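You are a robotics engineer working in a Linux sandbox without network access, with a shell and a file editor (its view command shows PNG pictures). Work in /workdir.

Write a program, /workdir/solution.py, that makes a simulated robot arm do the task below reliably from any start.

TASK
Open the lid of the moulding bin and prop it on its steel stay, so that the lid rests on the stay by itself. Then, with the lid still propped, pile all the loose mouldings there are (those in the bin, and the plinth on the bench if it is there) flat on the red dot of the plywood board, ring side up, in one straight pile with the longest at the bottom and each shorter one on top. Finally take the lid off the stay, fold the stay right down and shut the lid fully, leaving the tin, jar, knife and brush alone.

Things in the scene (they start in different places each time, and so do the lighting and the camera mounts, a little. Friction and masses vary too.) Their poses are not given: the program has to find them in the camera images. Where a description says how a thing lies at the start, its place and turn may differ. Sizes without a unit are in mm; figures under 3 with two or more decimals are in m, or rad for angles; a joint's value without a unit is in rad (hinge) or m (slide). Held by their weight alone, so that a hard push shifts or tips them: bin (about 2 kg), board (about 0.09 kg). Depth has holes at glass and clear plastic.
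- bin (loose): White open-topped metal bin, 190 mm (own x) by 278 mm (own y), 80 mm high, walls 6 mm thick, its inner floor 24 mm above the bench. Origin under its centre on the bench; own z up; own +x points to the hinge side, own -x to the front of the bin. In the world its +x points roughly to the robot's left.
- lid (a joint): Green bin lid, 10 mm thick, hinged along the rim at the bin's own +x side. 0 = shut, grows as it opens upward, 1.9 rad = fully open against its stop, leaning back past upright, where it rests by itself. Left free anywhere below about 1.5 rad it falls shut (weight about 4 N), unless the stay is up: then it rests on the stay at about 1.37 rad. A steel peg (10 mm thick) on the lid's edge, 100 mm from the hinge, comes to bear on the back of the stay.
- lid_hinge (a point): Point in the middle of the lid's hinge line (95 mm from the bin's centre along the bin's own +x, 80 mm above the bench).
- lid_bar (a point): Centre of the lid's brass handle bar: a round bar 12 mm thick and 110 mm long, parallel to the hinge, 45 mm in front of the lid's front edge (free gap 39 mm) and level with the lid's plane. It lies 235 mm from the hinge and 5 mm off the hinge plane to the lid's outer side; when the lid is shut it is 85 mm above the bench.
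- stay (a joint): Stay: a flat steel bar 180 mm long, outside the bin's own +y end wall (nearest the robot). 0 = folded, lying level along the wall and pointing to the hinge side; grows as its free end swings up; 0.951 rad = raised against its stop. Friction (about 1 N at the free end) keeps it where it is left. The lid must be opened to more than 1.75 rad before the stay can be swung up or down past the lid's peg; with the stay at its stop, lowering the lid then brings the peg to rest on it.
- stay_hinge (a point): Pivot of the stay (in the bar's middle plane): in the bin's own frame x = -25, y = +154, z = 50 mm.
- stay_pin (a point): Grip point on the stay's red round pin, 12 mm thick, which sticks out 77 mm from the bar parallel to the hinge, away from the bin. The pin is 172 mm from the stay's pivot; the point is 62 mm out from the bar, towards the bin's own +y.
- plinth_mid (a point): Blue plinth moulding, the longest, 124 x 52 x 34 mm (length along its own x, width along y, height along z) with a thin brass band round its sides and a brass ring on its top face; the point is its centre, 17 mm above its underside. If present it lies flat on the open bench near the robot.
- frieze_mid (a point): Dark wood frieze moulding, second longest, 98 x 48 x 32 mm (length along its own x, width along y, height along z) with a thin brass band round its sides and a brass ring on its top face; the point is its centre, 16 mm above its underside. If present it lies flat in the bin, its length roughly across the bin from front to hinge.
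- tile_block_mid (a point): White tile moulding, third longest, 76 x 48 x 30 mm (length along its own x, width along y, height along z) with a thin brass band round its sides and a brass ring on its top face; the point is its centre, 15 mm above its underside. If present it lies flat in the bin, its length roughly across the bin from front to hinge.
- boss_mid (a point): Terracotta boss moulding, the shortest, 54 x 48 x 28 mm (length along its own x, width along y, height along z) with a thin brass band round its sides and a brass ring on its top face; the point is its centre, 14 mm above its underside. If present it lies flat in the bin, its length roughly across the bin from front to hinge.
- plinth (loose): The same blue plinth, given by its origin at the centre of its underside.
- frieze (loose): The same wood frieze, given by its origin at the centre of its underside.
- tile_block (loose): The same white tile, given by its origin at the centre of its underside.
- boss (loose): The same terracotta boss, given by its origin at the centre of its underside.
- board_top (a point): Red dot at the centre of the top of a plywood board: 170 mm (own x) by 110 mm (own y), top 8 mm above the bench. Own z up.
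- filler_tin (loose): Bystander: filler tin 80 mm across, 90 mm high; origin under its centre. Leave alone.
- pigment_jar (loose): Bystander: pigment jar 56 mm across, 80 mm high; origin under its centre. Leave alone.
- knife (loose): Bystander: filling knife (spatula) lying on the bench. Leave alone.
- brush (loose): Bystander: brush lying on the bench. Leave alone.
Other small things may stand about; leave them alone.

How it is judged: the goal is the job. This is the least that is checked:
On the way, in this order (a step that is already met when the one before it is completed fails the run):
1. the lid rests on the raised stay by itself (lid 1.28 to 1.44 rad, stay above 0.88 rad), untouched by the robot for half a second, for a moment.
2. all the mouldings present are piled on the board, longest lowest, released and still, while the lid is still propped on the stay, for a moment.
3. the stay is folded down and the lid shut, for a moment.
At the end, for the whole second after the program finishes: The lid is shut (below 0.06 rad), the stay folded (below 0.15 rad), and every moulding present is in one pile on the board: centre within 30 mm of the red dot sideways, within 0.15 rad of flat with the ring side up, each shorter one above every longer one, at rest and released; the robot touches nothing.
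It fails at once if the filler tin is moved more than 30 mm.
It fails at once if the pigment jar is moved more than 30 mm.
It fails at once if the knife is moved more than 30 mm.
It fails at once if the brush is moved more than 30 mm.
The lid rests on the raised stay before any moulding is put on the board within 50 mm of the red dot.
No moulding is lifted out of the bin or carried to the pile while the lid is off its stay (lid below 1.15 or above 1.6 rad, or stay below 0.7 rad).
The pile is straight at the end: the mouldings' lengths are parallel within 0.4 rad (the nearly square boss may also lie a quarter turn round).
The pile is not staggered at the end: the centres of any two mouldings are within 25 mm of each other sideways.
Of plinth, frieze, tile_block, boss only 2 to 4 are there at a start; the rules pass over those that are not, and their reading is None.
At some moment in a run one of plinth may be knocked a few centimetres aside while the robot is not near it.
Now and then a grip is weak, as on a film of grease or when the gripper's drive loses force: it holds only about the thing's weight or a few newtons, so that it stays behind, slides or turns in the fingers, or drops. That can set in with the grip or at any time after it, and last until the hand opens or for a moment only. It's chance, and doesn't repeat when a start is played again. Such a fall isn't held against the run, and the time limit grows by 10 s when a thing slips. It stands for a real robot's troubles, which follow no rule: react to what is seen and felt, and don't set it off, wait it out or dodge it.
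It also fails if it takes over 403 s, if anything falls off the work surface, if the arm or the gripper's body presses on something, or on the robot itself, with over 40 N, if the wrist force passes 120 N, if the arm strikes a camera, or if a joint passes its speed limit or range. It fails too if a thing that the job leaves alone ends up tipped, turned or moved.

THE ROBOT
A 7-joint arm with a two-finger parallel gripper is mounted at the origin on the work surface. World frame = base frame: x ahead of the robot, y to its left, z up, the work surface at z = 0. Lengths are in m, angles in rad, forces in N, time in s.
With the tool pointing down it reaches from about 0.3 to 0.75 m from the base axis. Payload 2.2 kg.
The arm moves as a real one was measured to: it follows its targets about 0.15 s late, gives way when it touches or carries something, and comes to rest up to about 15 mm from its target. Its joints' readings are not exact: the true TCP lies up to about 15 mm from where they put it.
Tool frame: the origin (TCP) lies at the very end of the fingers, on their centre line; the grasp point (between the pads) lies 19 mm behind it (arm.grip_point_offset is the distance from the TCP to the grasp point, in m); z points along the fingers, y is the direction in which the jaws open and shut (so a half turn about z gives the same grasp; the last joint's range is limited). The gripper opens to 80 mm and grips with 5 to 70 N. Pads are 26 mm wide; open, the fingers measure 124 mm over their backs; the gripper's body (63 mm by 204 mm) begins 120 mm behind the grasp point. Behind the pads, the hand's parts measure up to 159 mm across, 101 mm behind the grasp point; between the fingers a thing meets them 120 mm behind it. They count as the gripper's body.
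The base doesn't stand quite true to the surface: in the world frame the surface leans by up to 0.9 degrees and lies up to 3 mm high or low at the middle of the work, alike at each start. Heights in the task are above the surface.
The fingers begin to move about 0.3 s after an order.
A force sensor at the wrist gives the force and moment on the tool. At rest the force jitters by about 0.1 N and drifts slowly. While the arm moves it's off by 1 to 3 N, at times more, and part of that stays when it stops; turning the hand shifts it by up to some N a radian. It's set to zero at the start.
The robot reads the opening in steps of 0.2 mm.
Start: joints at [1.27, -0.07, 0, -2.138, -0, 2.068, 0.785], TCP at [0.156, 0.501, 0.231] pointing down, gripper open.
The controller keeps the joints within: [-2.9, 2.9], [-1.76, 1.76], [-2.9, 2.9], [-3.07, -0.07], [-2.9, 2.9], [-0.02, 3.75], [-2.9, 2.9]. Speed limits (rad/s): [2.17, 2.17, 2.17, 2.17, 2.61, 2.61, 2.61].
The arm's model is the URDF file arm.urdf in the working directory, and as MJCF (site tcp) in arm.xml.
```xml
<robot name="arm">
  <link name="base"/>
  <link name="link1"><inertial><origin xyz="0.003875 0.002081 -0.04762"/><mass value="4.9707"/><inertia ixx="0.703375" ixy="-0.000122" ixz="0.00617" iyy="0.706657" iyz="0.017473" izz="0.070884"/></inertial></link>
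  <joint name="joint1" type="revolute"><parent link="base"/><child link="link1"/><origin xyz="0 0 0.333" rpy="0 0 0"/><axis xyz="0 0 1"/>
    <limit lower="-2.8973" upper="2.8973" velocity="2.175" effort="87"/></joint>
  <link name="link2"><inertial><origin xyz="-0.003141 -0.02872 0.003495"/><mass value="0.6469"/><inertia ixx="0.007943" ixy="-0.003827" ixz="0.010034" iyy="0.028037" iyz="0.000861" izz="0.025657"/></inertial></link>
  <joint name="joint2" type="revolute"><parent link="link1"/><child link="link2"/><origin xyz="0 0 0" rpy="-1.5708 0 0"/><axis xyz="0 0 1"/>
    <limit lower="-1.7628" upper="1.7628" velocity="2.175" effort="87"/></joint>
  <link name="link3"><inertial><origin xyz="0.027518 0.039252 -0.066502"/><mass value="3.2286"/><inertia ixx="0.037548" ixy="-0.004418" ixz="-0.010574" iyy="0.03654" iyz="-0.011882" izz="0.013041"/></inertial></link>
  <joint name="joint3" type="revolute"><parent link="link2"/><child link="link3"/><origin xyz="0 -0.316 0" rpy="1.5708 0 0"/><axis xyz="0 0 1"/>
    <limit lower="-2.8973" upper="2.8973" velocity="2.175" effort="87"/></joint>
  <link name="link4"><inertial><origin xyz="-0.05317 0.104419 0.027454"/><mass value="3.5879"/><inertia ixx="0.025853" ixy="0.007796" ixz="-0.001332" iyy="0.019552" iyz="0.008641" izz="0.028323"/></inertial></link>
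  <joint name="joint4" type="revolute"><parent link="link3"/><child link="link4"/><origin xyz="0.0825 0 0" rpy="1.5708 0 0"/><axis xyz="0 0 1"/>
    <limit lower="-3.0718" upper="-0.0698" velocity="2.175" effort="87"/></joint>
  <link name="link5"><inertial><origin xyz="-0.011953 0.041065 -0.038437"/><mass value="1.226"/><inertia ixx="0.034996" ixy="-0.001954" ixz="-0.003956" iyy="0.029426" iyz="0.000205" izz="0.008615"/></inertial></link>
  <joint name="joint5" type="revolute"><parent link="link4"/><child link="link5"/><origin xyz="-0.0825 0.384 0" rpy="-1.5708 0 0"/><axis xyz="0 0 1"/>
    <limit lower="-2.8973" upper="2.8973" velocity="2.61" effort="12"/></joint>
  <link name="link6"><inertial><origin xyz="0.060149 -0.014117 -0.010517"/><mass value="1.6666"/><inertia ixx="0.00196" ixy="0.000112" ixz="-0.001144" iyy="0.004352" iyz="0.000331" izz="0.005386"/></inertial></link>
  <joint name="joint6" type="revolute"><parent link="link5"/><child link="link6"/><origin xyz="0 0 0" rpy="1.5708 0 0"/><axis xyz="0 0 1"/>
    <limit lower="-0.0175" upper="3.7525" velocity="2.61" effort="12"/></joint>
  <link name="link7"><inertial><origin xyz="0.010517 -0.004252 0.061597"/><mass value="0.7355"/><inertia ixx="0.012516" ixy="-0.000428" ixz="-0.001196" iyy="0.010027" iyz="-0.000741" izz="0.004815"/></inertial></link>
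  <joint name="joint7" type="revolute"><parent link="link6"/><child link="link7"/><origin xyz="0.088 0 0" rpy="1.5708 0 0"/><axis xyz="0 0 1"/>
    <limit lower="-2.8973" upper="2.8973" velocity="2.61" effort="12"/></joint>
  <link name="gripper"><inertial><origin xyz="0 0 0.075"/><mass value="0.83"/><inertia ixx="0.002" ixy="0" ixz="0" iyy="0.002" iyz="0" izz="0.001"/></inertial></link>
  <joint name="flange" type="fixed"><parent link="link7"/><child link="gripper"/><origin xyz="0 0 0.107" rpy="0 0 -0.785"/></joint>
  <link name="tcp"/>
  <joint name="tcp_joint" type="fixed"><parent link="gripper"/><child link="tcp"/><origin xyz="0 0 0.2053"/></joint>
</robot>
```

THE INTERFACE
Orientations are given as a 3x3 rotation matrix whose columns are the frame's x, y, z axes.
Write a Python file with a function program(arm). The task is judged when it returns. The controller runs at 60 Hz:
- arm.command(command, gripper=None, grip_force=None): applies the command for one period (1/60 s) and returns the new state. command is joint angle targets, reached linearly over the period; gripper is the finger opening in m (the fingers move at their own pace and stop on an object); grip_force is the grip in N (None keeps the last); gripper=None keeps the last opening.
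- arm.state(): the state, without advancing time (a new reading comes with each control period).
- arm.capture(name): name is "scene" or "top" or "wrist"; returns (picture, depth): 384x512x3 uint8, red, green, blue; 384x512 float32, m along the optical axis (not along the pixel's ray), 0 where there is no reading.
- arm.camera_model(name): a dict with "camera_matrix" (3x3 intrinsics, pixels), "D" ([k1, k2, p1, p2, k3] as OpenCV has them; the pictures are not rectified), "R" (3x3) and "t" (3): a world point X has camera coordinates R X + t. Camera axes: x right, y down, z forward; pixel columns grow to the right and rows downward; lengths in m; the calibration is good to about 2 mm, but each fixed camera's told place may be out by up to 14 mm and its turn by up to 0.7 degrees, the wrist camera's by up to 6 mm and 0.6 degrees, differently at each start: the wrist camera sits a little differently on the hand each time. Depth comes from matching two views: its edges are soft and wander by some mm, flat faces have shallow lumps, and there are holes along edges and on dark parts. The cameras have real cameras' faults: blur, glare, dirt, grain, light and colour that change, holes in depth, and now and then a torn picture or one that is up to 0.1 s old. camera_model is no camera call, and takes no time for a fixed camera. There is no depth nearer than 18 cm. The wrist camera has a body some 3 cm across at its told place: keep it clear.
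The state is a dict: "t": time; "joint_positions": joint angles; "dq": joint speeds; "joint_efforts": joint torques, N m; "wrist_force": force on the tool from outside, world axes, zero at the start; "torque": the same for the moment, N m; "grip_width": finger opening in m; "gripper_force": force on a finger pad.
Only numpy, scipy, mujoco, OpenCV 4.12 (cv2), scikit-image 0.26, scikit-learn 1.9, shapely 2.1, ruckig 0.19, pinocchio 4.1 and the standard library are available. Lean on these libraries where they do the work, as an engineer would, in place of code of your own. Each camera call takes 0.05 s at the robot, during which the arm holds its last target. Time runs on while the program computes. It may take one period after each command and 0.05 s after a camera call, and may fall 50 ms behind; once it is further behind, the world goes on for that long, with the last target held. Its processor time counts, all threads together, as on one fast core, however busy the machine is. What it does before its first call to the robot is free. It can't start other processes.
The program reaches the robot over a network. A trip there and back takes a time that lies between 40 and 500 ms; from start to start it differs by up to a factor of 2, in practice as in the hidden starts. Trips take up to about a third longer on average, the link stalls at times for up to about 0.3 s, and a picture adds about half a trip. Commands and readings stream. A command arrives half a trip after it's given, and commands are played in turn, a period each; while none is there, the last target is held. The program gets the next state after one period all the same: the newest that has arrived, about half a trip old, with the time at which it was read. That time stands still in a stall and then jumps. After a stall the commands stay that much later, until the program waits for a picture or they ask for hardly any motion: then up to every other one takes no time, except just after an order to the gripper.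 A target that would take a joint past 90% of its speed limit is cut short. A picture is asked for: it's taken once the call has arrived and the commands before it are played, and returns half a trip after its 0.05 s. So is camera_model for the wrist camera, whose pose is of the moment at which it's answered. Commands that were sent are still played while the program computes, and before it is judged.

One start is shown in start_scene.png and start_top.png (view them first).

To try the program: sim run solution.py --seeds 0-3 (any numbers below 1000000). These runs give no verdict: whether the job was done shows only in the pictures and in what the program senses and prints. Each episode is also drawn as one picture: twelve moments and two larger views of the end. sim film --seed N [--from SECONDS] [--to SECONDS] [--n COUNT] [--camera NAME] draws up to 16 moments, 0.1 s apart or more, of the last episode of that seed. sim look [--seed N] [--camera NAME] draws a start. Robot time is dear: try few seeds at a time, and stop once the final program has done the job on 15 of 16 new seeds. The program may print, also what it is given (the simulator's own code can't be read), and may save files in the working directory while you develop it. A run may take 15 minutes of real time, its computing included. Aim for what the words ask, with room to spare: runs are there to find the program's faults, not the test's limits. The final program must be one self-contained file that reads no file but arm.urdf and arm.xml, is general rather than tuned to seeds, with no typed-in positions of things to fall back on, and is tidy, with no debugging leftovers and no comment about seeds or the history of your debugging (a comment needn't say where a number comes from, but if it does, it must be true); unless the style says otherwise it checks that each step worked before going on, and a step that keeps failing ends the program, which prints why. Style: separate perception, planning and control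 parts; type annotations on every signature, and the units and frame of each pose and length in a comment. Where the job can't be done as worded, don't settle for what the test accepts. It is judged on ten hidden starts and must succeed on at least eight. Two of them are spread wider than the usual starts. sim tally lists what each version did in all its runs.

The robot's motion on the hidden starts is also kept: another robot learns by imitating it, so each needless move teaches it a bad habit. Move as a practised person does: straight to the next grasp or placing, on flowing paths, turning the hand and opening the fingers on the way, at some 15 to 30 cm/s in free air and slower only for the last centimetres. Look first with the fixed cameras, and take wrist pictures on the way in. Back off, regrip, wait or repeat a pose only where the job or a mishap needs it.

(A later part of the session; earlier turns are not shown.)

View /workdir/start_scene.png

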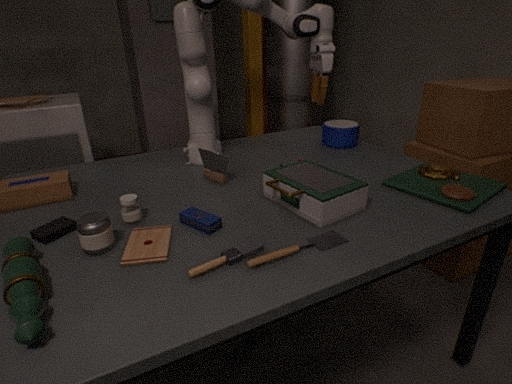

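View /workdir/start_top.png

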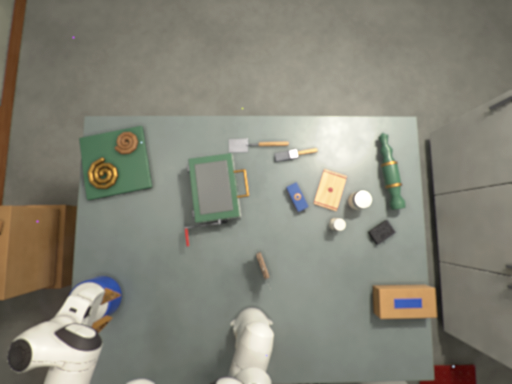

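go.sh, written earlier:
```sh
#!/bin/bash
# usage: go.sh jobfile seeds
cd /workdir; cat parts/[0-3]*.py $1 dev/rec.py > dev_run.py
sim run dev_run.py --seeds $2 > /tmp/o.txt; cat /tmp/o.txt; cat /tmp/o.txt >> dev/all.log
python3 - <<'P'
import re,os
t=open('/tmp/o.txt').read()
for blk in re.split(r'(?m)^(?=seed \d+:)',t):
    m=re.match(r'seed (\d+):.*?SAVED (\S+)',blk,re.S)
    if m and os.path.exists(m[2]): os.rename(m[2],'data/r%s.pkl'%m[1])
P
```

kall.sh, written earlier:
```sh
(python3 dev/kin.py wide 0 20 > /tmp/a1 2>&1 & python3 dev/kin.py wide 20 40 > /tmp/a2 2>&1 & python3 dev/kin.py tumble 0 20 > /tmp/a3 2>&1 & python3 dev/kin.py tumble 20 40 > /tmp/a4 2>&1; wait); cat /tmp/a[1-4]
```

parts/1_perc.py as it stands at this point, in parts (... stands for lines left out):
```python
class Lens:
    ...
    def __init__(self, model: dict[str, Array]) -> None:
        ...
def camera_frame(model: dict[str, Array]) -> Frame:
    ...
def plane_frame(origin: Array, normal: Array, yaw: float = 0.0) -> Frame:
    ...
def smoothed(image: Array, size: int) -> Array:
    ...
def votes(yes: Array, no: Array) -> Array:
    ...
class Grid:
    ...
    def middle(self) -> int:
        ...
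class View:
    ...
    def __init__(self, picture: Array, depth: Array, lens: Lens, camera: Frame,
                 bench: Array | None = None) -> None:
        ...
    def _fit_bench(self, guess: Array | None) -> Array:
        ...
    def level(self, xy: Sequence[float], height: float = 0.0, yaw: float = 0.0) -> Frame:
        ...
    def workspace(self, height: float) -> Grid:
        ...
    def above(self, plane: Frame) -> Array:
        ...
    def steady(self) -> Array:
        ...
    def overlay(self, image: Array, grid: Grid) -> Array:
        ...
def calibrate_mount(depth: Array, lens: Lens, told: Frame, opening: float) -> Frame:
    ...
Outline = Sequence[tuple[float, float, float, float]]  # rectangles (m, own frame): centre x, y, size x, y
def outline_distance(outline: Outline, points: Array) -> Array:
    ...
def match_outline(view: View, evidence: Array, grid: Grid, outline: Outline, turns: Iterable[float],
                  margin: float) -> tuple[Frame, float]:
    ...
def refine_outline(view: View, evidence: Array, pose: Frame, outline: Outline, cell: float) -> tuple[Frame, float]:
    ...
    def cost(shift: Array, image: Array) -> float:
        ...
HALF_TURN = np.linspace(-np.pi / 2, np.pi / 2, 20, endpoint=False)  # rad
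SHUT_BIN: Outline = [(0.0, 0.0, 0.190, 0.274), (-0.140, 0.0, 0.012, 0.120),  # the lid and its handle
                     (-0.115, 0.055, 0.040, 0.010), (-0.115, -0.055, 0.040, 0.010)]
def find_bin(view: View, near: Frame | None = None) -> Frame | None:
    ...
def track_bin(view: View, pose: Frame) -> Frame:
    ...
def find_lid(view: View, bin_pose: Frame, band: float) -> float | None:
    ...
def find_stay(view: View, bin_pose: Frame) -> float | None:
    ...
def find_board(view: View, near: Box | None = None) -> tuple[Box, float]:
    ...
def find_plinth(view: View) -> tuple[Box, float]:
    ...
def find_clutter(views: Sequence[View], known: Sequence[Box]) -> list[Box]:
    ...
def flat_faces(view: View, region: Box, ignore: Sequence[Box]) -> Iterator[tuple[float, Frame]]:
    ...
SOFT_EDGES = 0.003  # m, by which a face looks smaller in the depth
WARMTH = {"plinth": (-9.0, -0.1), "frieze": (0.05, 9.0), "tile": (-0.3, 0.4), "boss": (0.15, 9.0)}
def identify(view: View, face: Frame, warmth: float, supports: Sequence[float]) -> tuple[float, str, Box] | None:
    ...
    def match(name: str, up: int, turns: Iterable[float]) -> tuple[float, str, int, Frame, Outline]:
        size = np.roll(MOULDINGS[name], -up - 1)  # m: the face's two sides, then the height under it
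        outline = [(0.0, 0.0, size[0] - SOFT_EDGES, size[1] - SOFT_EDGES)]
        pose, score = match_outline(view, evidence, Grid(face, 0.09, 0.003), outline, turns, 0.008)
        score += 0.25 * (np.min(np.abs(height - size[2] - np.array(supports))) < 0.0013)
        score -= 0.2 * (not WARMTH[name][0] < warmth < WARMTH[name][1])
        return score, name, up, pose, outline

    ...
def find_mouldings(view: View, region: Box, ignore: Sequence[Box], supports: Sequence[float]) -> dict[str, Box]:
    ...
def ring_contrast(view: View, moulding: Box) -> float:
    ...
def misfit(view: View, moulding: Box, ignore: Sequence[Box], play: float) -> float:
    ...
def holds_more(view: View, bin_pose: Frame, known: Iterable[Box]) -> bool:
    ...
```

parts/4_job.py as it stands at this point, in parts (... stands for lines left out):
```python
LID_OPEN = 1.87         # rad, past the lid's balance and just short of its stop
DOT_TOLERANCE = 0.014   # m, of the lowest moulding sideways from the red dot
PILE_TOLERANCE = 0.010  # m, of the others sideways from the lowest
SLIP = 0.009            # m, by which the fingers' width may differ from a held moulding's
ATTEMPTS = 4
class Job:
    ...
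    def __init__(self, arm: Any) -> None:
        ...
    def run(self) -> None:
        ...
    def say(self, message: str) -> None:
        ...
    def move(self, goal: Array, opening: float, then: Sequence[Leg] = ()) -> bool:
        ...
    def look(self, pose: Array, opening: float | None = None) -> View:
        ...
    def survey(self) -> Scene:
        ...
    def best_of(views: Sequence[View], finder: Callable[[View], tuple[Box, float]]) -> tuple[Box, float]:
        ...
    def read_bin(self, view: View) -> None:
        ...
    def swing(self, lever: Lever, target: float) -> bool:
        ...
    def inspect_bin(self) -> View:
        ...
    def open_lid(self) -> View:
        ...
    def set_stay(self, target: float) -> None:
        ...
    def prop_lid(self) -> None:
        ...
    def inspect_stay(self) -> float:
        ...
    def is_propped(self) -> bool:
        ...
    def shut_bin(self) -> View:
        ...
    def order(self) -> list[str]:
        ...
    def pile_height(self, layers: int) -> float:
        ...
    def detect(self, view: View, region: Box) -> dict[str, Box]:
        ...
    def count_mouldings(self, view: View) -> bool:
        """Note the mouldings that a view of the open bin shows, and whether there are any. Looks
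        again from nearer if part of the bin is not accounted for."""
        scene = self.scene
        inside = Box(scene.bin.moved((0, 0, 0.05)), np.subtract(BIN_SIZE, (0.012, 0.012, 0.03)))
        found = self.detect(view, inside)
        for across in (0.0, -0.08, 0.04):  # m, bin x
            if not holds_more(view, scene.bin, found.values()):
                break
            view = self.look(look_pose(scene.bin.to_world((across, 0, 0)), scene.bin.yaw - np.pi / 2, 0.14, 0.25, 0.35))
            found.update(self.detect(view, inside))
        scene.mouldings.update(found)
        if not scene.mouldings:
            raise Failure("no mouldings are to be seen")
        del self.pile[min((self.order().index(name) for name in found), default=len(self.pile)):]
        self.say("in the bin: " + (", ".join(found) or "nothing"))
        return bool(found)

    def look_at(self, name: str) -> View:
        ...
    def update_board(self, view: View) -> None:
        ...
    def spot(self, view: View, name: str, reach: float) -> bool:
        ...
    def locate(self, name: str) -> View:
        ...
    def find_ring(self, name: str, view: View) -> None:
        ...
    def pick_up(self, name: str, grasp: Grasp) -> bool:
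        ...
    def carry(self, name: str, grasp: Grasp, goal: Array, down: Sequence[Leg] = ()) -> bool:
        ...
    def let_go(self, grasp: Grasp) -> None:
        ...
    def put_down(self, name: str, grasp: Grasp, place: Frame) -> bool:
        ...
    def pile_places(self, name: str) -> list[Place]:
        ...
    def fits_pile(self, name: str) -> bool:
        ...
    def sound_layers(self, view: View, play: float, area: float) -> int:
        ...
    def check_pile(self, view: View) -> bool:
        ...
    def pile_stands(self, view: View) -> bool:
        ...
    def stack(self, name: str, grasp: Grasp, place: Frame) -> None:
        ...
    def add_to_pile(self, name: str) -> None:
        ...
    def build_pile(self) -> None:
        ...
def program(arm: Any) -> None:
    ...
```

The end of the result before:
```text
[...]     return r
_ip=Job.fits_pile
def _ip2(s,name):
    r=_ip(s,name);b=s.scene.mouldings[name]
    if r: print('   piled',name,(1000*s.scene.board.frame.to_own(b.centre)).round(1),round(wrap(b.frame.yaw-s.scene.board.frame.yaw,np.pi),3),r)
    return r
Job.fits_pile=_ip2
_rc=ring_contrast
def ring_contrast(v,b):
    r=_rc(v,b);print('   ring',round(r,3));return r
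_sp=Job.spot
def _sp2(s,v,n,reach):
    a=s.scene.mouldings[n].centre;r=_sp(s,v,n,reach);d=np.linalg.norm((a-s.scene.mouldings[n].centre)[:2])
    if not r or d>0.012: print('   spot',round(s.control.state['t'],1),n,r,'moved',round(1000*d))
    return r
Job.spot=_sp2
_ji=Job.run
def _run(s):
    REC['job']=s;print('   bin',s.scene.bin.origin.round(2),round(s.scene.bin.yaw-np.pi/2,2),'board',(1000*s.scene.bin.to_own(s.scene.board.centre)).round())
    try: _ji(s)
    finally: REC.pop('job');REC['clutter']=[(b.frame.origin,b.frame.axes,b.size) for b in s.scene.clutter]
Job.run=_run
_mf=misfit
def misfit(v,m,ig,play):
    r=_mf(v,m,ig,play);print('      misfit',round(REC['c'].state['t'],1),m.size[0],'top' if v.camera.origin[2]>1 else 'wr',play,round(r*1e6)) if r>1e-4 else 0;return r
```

```bash
cd /workdir && cat dev/tm.py dev/rec.py dev/lib.py; ls data; sed -n 318,334p solution.py; sim tally
```

```text
import sys; sys.path.insert(0,'dev')
from lib import *
_id=S.identify;out=[]
def idn(v,f,w,s):
    r=_id(v,f,w,s)
    if r: out.append('%s%s %.2f(%.1f)'%(r[1][:2],'' if abs(r[2].frame.axes[2,2])>.9 else '-SIDE',r[0],w))
    return r
S.identify=idn
for s in sys.argv[1:]:
    R,V=load(s);b=find_bin(V[3],find_bin(V[1]));o=[];tm=0
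    for i,v in enumerate(V):
        if i>3 and v.name=='wrist':
            out.clear();t=time.process_time()
            reg=Box(b.moved((0, 0, 0.05)), np.subtract(BIN_SIZE, (0.012, 0.012, 0.03))) if i==4 else Box(b.moved((-0.25,0,0)),(0.66,0.6,0.4))
            if i==4 or v.st['grip_width']>0.054:
                find_mouldings(v,reg,bin_boxes(b,1.9,0)+[Box(Frame(*c[:2]),c[2]) for c in R['clutter']],[0,.008,.024,.042,.072,.074]);tm=max(tm,time.process_time()-t)
                o.append('%d:'%i+','.join(out))
    print(s,round(tm,2),' | '.join(o))

import pickle as _pk, time as _tm, traceback as _tb, hashlib as _h
np.set_printoptions(precision=4,suppress=True,linewidth=160)
REC={'log':[],'shots':[],'models':{}}
class _Rec:
    def __init__(s,a): s.a=a; s.grip_point_offset=a.grip_point_offset
    def state(s): return s.a.state()
    def command(s,q,g=None,f=None):
        st=s.a.command(q,g,f); c=REC.get('c')
        REC['log'].append((np.array(q),g,st,None if c is None else c.joints.copy())); return st
    def capture(s,n):
        r=s.a.capture(n); REC['shots'].append((n,r[0],r[1].astype(np.float32),s.a.state())); return r
    def camera_model(s,n):
        m=s.a.camera_model(n); REC['models'].setdefault(n,m); return m
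_prog=program
_ci=Controller.__init__
def _init(s,a): _ci(s,a); REC['c']=s
Controller.__init__=_init
def program(arm):
    try: _prog(_Rec(arm))
    except Exception: print(_tb.format_exc())
    finally:
        REC.pop('c',None); name='data/run_%s.pkl'%_h.md5(REC['models']['top']['t'].tobytes()).hexdigest()[:8]
        _pk.dump(REC,open(name,'wb')); print('SAVED',name)
import glob,sys,time
sys.path.insert(0,'dev')
from u import *
import types
S=types.ModuleType('S');sys.modules['S']=S
exec(compile(''.join(open(f).read() for f in sorted(glob.glob('parts/[0-4]*.py'))),'sol','exec'),S.__dict__)
globals().update({k:v for k,v in S.__dict__.items() if not k.startswith('__')})
np.set_printoptions(precision=4,suppress=True,linewidth=170)
AM=ArmModel()
def load(s):
    R=pickle.load(open(f'data/r{s}.pkl','rb'));L={n:Lens(m) for n,m in R['models'].items()};P={n:camera_frame(m) for n,m in R['models'].items()}
    st=R['shots'][0][3];tool=AM.tool(st['joint_positions']);told=Frame(tool.to_own(P['wrist'].origin),tool.axes.T@P['wrist'].axes)
    mount=calibrate_mount(R['shots'][0][2],L['wrist'],told,st['grip_width']);V=[];bench=None
    for i,(n,im,dep,st) in enumerate(R['shots']):
        if n=='wrist':
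            t=AM.tool(st['joint_positions']+JOINT_OFFSETS);v=View(im,dep,L[n],Frame(t.to_world(mount.origin),t.axes@mount.axes),bench);v.tool=t
            if i>0 and bench is None: bench=v.bench
        else: v=View(im,dep,L[n],P[n])
        v.name=n;v.t=st['t'];v.st=st;V.append(v)
    return R,V
def start(s,c):
    d=pickle.load(open(f'data/s{s}.pkl','rb'));m=d[c+'_m'];return View(*d[c][0],Lens(m),camera_frame(m))
def sheet(ims,cols,fn,scale=1):
    ims=list(ims);ims+=[ims[0]*0]*(-len(ims)%cols)
    im=np.vstack([np.hstack(ims[i:i+cols]) for i in range(0,len(ims),cols)])
    cv2.imwrite(fn,cv2.resize(im,None,fx=scale,fy=scale,interpolation=cv2.INTER_AREA))
def rgb(v,txt=''):
    im=np.ascontiguousarray(v.colour[...,::-1].astype(np.uint8));cv2.putText(im,txt,(3,15),0,0.55,(0,255,255),1);return im
def hc(v,lo=-0.02,hi=0.14): return hcol(np.nan_to_num(v.height),np.isfinite(v.height),lo,hi)
def draw(im,v,P,col=(0,0,255)):
    l=v.camera.to_own(P)@v.lens.matrix.T;cv2.polylines(im,[(l[:,:2]/l[:,2:]*16).astype(np.int32)],True,col,1,cv2.LINE_AA,4)
def rect(f,sx,sy,z,cx=0,cy=0): return f.to_world([(cx+a*sx/2,cy+b*sy/2,z) for a,b in((1,1),(1,-1),(-1,-1),(-1,1))])
ex3.pkl
old
r10.pkl
r11.pkl
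r12.pkl
r13.pkl
r14.pkl
r15.pkl
r16.pkl
r17.pkl
r18.pkl
r19.pkl
r20.pkl
r3.pkl
r3a.pkl
r4.pkl
r5.pkl
r6.pkl
r7.pkl
r8.pkl
r9.pkl
rf17.pkl
rf18.pkl
rk11.pkl
rk8.pkl
ro4.pkl
ro5.pkl
ro6.pkl
s0.pkl
s1.pkl
s10.pkl
s11.pkl
s12.pkl
s13.pkl
s14.pkl
s15.pkl
s16.pkl
s17.pkl
s2.pkl
s3.pkl
s4.pkl
s5.pkl
s6.pkl
s7.pkl
s8.pkl
s9.pkl
    found = []
    for turn in turns:
        distance = outline_distance(outline, cells * np.exp(-1j * turn))
        inside, around = distance <= 0, (distance > 0) & (distance < margin)
        kernel = (0.5 * inside / inside.sum() - 0.5 * around / around.sum()).astype(np.float32)
        _, score, _, cell = cv2.minMaxLoc(cv2.filter2D(image, -1, kernel, borderType=cv2.BORDER_CONSTANT))
        found.append((score, turn, *cell))
    score, turn, column, row = max(found)
    return grid.frame.moved(((column - grid.middle) * grid.cell, (row - grid.middle) * grid.cell, 0), turn), score


def refine_outline(view: View, evidence: Array, pose: Frame, outline: Outline, cell: float) -> tuple[Frame, float]:
    """Settle an outline near `pose` on the edges of the evidence, sampled every `cell` (m);
    the pose, and how sharply the evidence falls across the outline."""
    inner, outer = [], []
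    for cx, cy, sx, sy in outline:
        for normal, half, length in ((1, sx / 2, sy), (-1, sx / 2, sy), (1j, sy / 2, sx), (-1j, sy / 2, sx)):
version 1, dev/grab.py: 2 runs, on seeds 0-1; peak wrist force 0 N, highest fall 0 mm, largest shift of a thing to be left alone 0 mm
version 2, dev/grab.py: 16 runs, on seeds 2-17; peak wrist force 0 N, highest fall 0 mm, largest shift of a thing to be left alone 0 mm
version 3, dev/explore.py: 1 runs, on seeds 3; peak wrist force 3 N, highest fall 0 mm, largest shift of a thing to be left alone 0 mm
version 4, dev_run.py: 1 runs, on seeds 3; peak wrist force 5 N, highest fall 0 mm, largest shift of a thing to be left alone 0 mm
version 5, dev_run.py: 12 runs, on seeds 4-15; peak wrist force 6 N, highest fall 0 mm, largest shift of a thing to be left alone 0 mm
version 6, dev_run.py: 4 runs, on seeds 3-6; peak wrist force 9 N, highest fall 1 mm, largest shift of a thing to be left alone 0 mm
version 7, dev_run.py: 8 runs, on seeds 7-14; peak wrist force 67 N, highest fall 4 mm, largest shift of a thing to be left alone 3 mm
version 8, dev_run.py: 8 runs, on seeds 8,11,15-20; peak wrist force 8 N, highest fall 1 mm, largest shift of a thing to be left alone 0 mm
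The program as it stands hasn't run.
```

```bash
cd /workdir && python3 - <<'E'
p='parts/1_perc.py';s=open(p).read()
s=s.replace("""        score += 0.25 * (np.min""","""        score *= up == 2 or score > 0.72  # a narrow face must show whole: part of a broad one looks like it
        score += 0.25 * (np.min""")
open(p,'w').write(s)
p='parts/4_job.py';s=open(p).read()
old=s[s.index("        found = self.detect(view, inside)\n"):s.index("        scene.mouldings.update(found)")]
new='''        found: dict[str, Box] = {}
        for across in (None, 0.0, -0.08, 0.04):  # m, bin x
            if across is not None:
                target = scene.bin.to_world((across, 0, 0))
                view = self.look(look_pose(target, scene.bin.yaw - np.pi / 2, 0.14, 0.25, 0.35))
            found.update((name, box) for name, box in self.detect(view, inside).items()
                         if self.pile or quarter_turns(box) == 0)  # at the start they all lie flat
            if not holds_more(view, scene.bin, found.values()):
                break
'''
s=s.replace(old,new)
open(p,'w').write(s)
E
OMP_NUM_THREADS=1 python3 dev/tm.py 7 9 10 12 13 14 15 16 19 20 f17 f18 k8 k11
```

```text
7 0.07 4:ti 1.19(0.1),bo 1.03(0.6) | 6:pl 0.86(-0.5) | 8:pl 1.00(-0.5) | 9:bo 1.15(0.7),ti 1.07(0.1) | 10:ti 0.98(0.1) | 11:bo 1.12(0.7) | 12:bo 1.02(0.7)
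9 0.12 4:bo 1.08(0.6),ti 1.16(0.1) | 6:pl 1.13(-0.5) | 8:pl 1.06(-0.3) | 9:bo 1.14(0.5),pl 1.19(-0.4),ti 1.06(0.1) | 10:ti 1.00(0.1) | 11:bo 1.12(0.5),ti 1.19(0.1) | 12:bo 1.02(0.6)
10 0.03 4:bo 1.13(0.8) | 6:pl 1.11(-0.5) | 8:pl 1.04(-0.5) | 9:bo 1.15(0.7) | 10:bo 1.01(0.7)
12 0.09 4:bo 1.12(0.6) | 6:pl 1.10(-0.5) | 8:pl 1.06(-0.6) | 9:bo 1.15(0.7) | 10:bo 1.17(0.7) | 11:pl-SIDE 0.77(-0.6),bo 1.04(0.7)
13 0.03 4:fr 1.18(0.5) | 6:pl 1.14(-0.5) | 8:pl 1.07(-0.5) | 9:fr 1.02(0.4) | 10:fr 0.99(0.5)
14 0.09 4:ti 1.12(0.1) | 6:pl 1.12(-0.4) | 8:pl 1.08(-0.6) | 9:pl 1.20(-0.3),ti 1.04(0.1) | 10:ti 0.97(0.1)
15 0.09 4:ti 1.18(0.2) | 6:pl 1.13(-0.4) | 8:ti 1.08(0.1) | 11:pl 0.82(-0.5),ti 0.92(0.1) | 12:pl 0.89(0.0),ti 1.13(0.1) | 14:ti 1.02(0.1)
16 0.07 4:bo 1.16(0.6),ti 1.12(0.1) | 6:bo 1.13(0.7),ti 1.04(0.1) | 7:bo 1.12(0.7) | 10:bo 0.84(0.7)
19 0.1 4:ti 1.06(0.1),bo 1.16(0.6) | 6:ti 1.07(0.1),bo 0.83(0.7) | 7:bo 1.14(0.7) | 10:bo 0.84(0.7)
20 0.07 4:fr 1.17(0.4),bo 1.13(0.7) | 6:pl 1.12(-0.5) | 8:fr 1.01(0.4),pl 1.20(-0.2) | 11:fr 0.93(0.4),bo 1.15(0.7) | 14:bo 1.07(0.7)
f17 0.15 4:fr 1.18(0.5),bo 1.11(0.8) | 6:pl 0.93(-0.5) | 8:fr 1.01(0.5),bo 0.78(0.7) | 11:bo 1.13(0.7) | 14:bo 1.06(0.7) | 15:bo 1.04(0.7) | 16:fr 1.01(0.5) | 17:pl 1.10(-0.5) | 18:fr 1.09(0.4),bo 1.22(0.8) | 20:bo 1.14(0.7) | 22:bo 1.07(0.7)
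f18 0.11 4:fr 1.13(0.1),bo 1.14(0.4) | 6:pl 1.12(-0.3) | 8:fr 1.04(0.3) | 9:pl 1.16(-0.3),fr 1.14(0.1),bo 0.70(0.4) | 10:fr 1.04(0.3) | 11:pl 1.10(-0.4) | 12:pl 1.19(-0.2),fr 1.10(0.1),bo 1.12(0.4) | 13:fr 1.05(0.3) | 14:bo 1.18(0.6) | 15:fr 1.05(0.3) | 16:pl 1.16(-0.4) | 17:fr 1.04(0.3)
k8 0.11 4:ti 1.14(0.1) | 6:pl 1.12(-0.5) | 8:pl 1.06(-0.5) | 9:ti 1.06(0.1),pl 1.20(-0.4) | 10:pl 1.05(-0.5),ti 1.21(0.0) | 11:pl 1.07(-0.5),ti 1.20(0.0) | 12:pl 1.07(-0.5),ti 1.17(0.0) | 13:pl 0.93(-0.5),ti 1.16(0.0) | 14:pl 1.09(-0.5),ti 1.13(0.0) | 15:ti 1.16(0.0),pl 0.85(-0.5) | 16:ti-SIDE 1.03(0.1) | 17:ti-SIDE 1.09(0.1) | 18:ti 1.13(0.1) | 19:ti 1.01(0.0)
k11 0.1 4:ti 1.14(0.1) | 6:pl 1.11(-0.5) | 8:pl 1.05(-0.5) | 9:pl 1.11(-0.6),ti 1.10(0.1) | 10:pl 0.99(-0.5),ti-SIDE 1.06(0.1) | 11:pl 0.94(-0.6),ti-SIDE 1.09(0.1) | 12:ti-SIDE 1.13(0.1),pl 1.15(-0.5) | 13:pl 1.04(-0.6),ti 1.17(0.1) | 14:pl 1.09(-0.5),ti 1.20(0.1) | 15:pl 0.94(-0.6),ti 1.12(0.1) | 16: | 17:pl 1.14(-0.6),ti 1.13(0.1) | 18:pl 0.96(-0.6),ti 1.14(0.1) | 19:pl 1.09(-0.5),ti 1.21(0.1) | 20:pl 1.08(-0.6),ti 1.15(0.1) | 21:pl 1.06(-0.5),ti 1.20(0.1) | 22:pl 1.06(-0.6),ti 1.16(0.1)
```

```bash
cd /workdir && dev/go.sh dev/dbg.py 17,18 | grep -v -e SAVED -e printed
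```

```bash
cd /workdir && cat dev/kall.sh; cat dev/kin.py; nproc
```

```text
seed 17: ran (69.95 s, 1.03 s of it while the program computed)
  peaks (forces smoothed over 0.04 s; joint_speed as a share of its limit): {'wrist_N': 4.83, 'joint_speed': 0.75}
       bin [0.59 0.11 0.  ] -0.22 board [-303. -152.    0.]
      11.2 s  in the bin: frieze, boss
      24.5 s  the lid rests on the stay
       spot 24.5 plinth True moved 53
       grasp 24.5 plinth [-473.   39.   16.] up [0.01 0.01 1.  ] ypr [-0.01  0.   -0.01] open 0.064 d 9 arm [40. 40.] fing 6 over 0 to [ 0.68 -0.22  0.02  0.17 -0.   -0.  ]
          misfit 31.5 0.124 top 0.013 103
       grasp 31.5 frieze [-34.  -1.  41.] up [0.01 0.01 1.  ] ypr [-0.28  0.    0.09] open 0.056 d 1 arm [11. 19.] fing 2 over 0 to [ 0.68 -0.22  0.06  0.17 -0.   -0.  ]
       grasp 40.1 boss [-33.  76.  39.] up [0.01 0.01 1.  ] ypr [-0.27 -0.    0.09] open 0.056 d -2 arm [11. 22.] fing 2 over 0 to [ 0.68 -0.22  0.1   0.17  0.   -0.  ]
      47.8 s  the pile is complete
      54.7 s  in the bin: nothing
      67.9 s  the stay is folded and the lid shut
      67.9 s  done
seed 18: ran (108.25 s, 1.68 s of it while the program computed)
  peaks (forces smoothed over 0.04 s; joint_speed as a share of its limit): {'wrist_N': 6.1, 'joint_speed': 0.75}
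       bin [0.57 0.22 0.  ] 0.04 board [-381. -107.    1.]
      11.6 s  in the bin: frieze, boss
      25.1 s  the lid rests on the stay
       spot 25.1 plinth True moved 54
       grasp 25.1 plinth [-402.   28.   16.] up [-0.01  0.    1.  ] ypr [0.15 0.   0.  ] open 0.074 d 9 arm [40. 40.] fing 7 over 0 to [ 0.69 -0.15  0.02  0.13  0.01  0.01]
       grasp 32.3 frieze [-30. -77.  41.] up [0.01 0.   1.  ] ypr [-0.04  0.    0.15] open 0.056 d -2 arm [14. 22.] fing 3 over 0 to [ 0.69 -0.15  0.07  0.13 -0.    0.  ]
       grasp 41.5 boss [-28.  79.  39.] up [0.01 0.   1.  ] ypr [-0.03  0.    0.15] open 0.056 d 1 arm [14. 25.] fing 3 over 0 to [ 0.69 -0.15  0.09  0.13  0.    0.  ]
      49.8 s  the plinth does not lie right
       ring 0.284
       grasp 51.0 boss [-382. -106.   88.] up [-0.01  0.    1.  ] ypr [0.13 0.   0.  ] open 0.07 d 9 arm [40. 40.] fing 11 over 0 to [ 0.59  0.    0.01  0.    0.   -0.  ]
       ring 0.345
       grasp 57.5 frieze [-383. -108.   58.] up [-0.01  0.    1.  ] ypr [0.13 0.   0.  ] open 0.07 d 9 arm [40. 40.] fing 13 over 0 to [ 0.5  -0.19  0.01  0.    0.   -0.  ]
       ring 0.638
       grasp 63.9 plinth [-380. -107.   25.] up [-0.01  0.    1.  ] ypr [ 0.13 -0.    0.  ] open 0.074 d 9 arm [40. 40.] fing 8 over 0 to [ 0.7  -0.16  0.02  0.14  0.    0.  ]
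       grasp 70.0 frieze [-406.   89.   16.] up [0.01 0.   1.  ] ypr [-0.  0. -0.] open 0.07 d 9 arm [40. 40.] fing 6 over 0 to [ 0.7  -0.16  0.05  0.14 -0.    0.  ]
       grasp 77.9 boss [-222.  -12.   14.] up [0.01 0.   1.  ] ypr [ 0.  0. -0.] open 0.07 d 5 arm [40. 40.] fing 9 over 0 to [ 0.7  -0.16  0.09  0.14  0.    0.  ]
      84.9 s  the pile is complete
      92.2 s  in the bin: nothing
     106.0 s  the stay is folded and the lid shut
     106.0 s  done
seed 17 drawn, picture: /workdir/pics/film_54_17.png
seed 18 drawn, picture: /workdir/pics/film_54_18.png
2 run
```

```text
(python3 dev/kin.py wide 0 20 > /tmp/a1 2>&1 & python3 dev/kin.py wide 20 40 > /tmp/a2 2>&1 & python3 dev/kin.py tumble 0 20 > /tmp/a3 2>&1 & python3 dev/kin.py tumble 20 40 > /tmp/a4 2>&1; wait); cat /tmp/a[1-4]
import sys; sys.path.insert(0,'dev')
from lib import *
class Arm:
    def __init__(s): s.q=np.array([1.27,-0.07,0,-2.138,0,2.068,0.785]);s.t=0;s.w=0.08;s.hold=0;s.log=[]
    def state(s): return dict(t=s.t,joint_positions=s.q,grip_width=s.w,wrist_force=np.zeros(3),gripper_force=0)
    def command(s,q,g,f):
        s.t+=PERIOD;c=s.job.control;s.q=c.joints-JOINT_OFFSETS;s.w+=np.clip(max(g,s.hold if g==0 else 0)-s.w,-0.002,0.002)
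        tl=AM.tool(c.joints);want=hand_frame(BLEND@np.array(c.recent))
        s.log.append((s.t,c.joints,np.linalg.norm(tl.origin-want.origin),pose_of(tl),s.phase,s.w,dict(s.job.scene.angles)));return s.state()
class V: 
    camera=Frame(np.array([0,0,10.]),np.eye(3))
class J(Job):
    def __init__(s,arm,scene):
        arm.job=s;s.arm=arm;arm.phase='start';s.control=Controller(arm);s.retreat=[];s.last_look=None;s.pile=[];s.upset=set();s.scene=scene;s.picks=0
        s.cameras=types.SimpleNamespace(wrist=lambda:(s.control.settle(),V)[1],fixed=lambda n:V)
        p=scene.bin;s.control.opening=ROD_OPENING;s.control.follow([Leg(look_pose(p.to_world((-0.09, 0, LID_TOP)), p.yaw - np.pi / 2, 0.075, 0.13, 0.25))])
    def say(s,m): pass
    def read_bin(s,v): s.scene.angles[LID]=min((0,1.37,1.9),key=lambda r:abs(r-s.scene.angles[LID]))
    def swing(s,l,t): s.arm.hold=0.0094;s.arm.phase=l.name;r=Job.swing(s,l,t);s.arm.phase='after '+l.name;return r
    def pick_up(s,n,g): s.arm.hold=g.width-0.0025;s.arm.phase=n;s.picks+=1;s.up=quarter_turns(s.scene.mouldings[n]);return Job.pick_up(s,n,g)
    def put_down(s,n,g,p):
        r=Job.put_down(s,n,g,p);return r
    def count_mouldings(s,v): return False
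    def spot(s,*a): return True
    def update_board(s,v): pass
    def find_ring(s,n,v): pass
S.misfit=lambda *a:0
mode=sys.argv[1]
for seed in range(int(sys.argv[2]),int(sys.argv[3])):
    r=np.random.default_rng(seed);U=r.uniform;ext=lambda a,b:a+(b-a)*r.beta(.5,.5)
    b=plane_frame(np.array([ext(.50,.71),ext(.04,.32),0]),UP,np.pi/2+ext(-.36,.36))
    flat=lambda xy,yaw,size,z=0:Box(plane_frame(np.array([*xy[:2],z+size[2]/2]),UP,yaw),size)
    while True:
        bd=flat((U(.47,.72),U(-.38,-.02)),U(-.6,.6),BOARD_SIZE);pl=flat((U(.38,.55),U(-.28,-.02)),U(-.6,.6),MOULDINGS['plinth'])
        if b.to_own(bd.centre)[0]<-.215 and b.to_own(pl.centre)[0]<-.22 and bd.distance(pl.centre*(1,1,0))>.07: break
    ms={'plinth':pl};y=-.118
    for n in r.permutation(['frieze','tile','boss']):
        L=MOULDINGS[n][0];ms[str(n)]=flat(b.to_world((ext(-.037,-.025),y+L/2,0)),b.yaw+np.pi/2+U(-.08,.08),MOULDINGS[n],.024);y+=L+.004
    cl=[flat((.25,-.02),.3,(.13,.03,.11)),flat((.62,-.47),0,(.085,.085,.095)),flat((.46,-.44),0,(.06,.06,.085))]
    if mode=='tumble':
        n=str(r.choice(list(MOULDINGS)));up=r.integers(3);sg=-1 if up==2 else r.choice([-1,1])
        while True:
            p=b.to_world((U(-.45,-.16),U(-.15,.15),0))
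            if bd.distance(p)>.06 and pl.distance(p)>.08 and min(c.distance(p) for c in cl)>.09 and np.hypot(*p[:2])<.75: break
        if n=='plinth': ms.pop(n)
        lv=plane_frame(p,UP,U(0,6.28)).moved((0,0,MOULDINGS[n][up]/2));ms[n]=Box(Frame(lv.origin,np.roll(lv.axes*(1,sg,sg),up+1,axis=1)),MOULDINGS[n])
        ms={k:v for k,v in ms.items() if k==n};info=(n,int(up),p.round(2))
    else: info=bd.centre.round(2)
    sc=Scene(b,bd,cl,ms);arm=Arm();j=J(arm,sc)
    S.find_lid=lambda *a:sc.angles[LID];S.find_stay=lambda *a:sc.angles[STAY];res='ok'
    try:
        if mode=='tumble':
            sc.angles={LID:1.37,STAY:.951};j.build_pile()
        else: j.run()
    except Failure as f: res=str(f)
    L=arm.log;Q=np.array([l[1] for l in L]);e=np.array([l[2] for l in L]);sp=abs(np.diff(Q,axis=0)).max(1)*60;bend=np.pi-Q[:,5]
    gap=[(arm_clearance(l[3][None],bin_boxes(b,l[6][LID],l[6][STAY])+cl)[0],l[4]) for l in L[::6] if l[4] not in('lid','stay')]
    print(seed,res,'bin',b.origin[:2].round(2),round(b.yaw-np.pi/2,2),info,'T',round(arm.t),'picks',j.picks,'ikerr',round(1000*e.max(),1),L[e.argmax()][4],'sat',(sp>1.39).sum(),L[sp.argmax()][4],'bend',bend.min().round(2),L[bend.argmin()][4],'q3',abs(Q[:,2]).max().round(1),'q4',Q[:,3].min().round(2),Q[:,3].max().round(2),'gap',round(1000*min(gap)[0]),min(gap)[1])
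4
```

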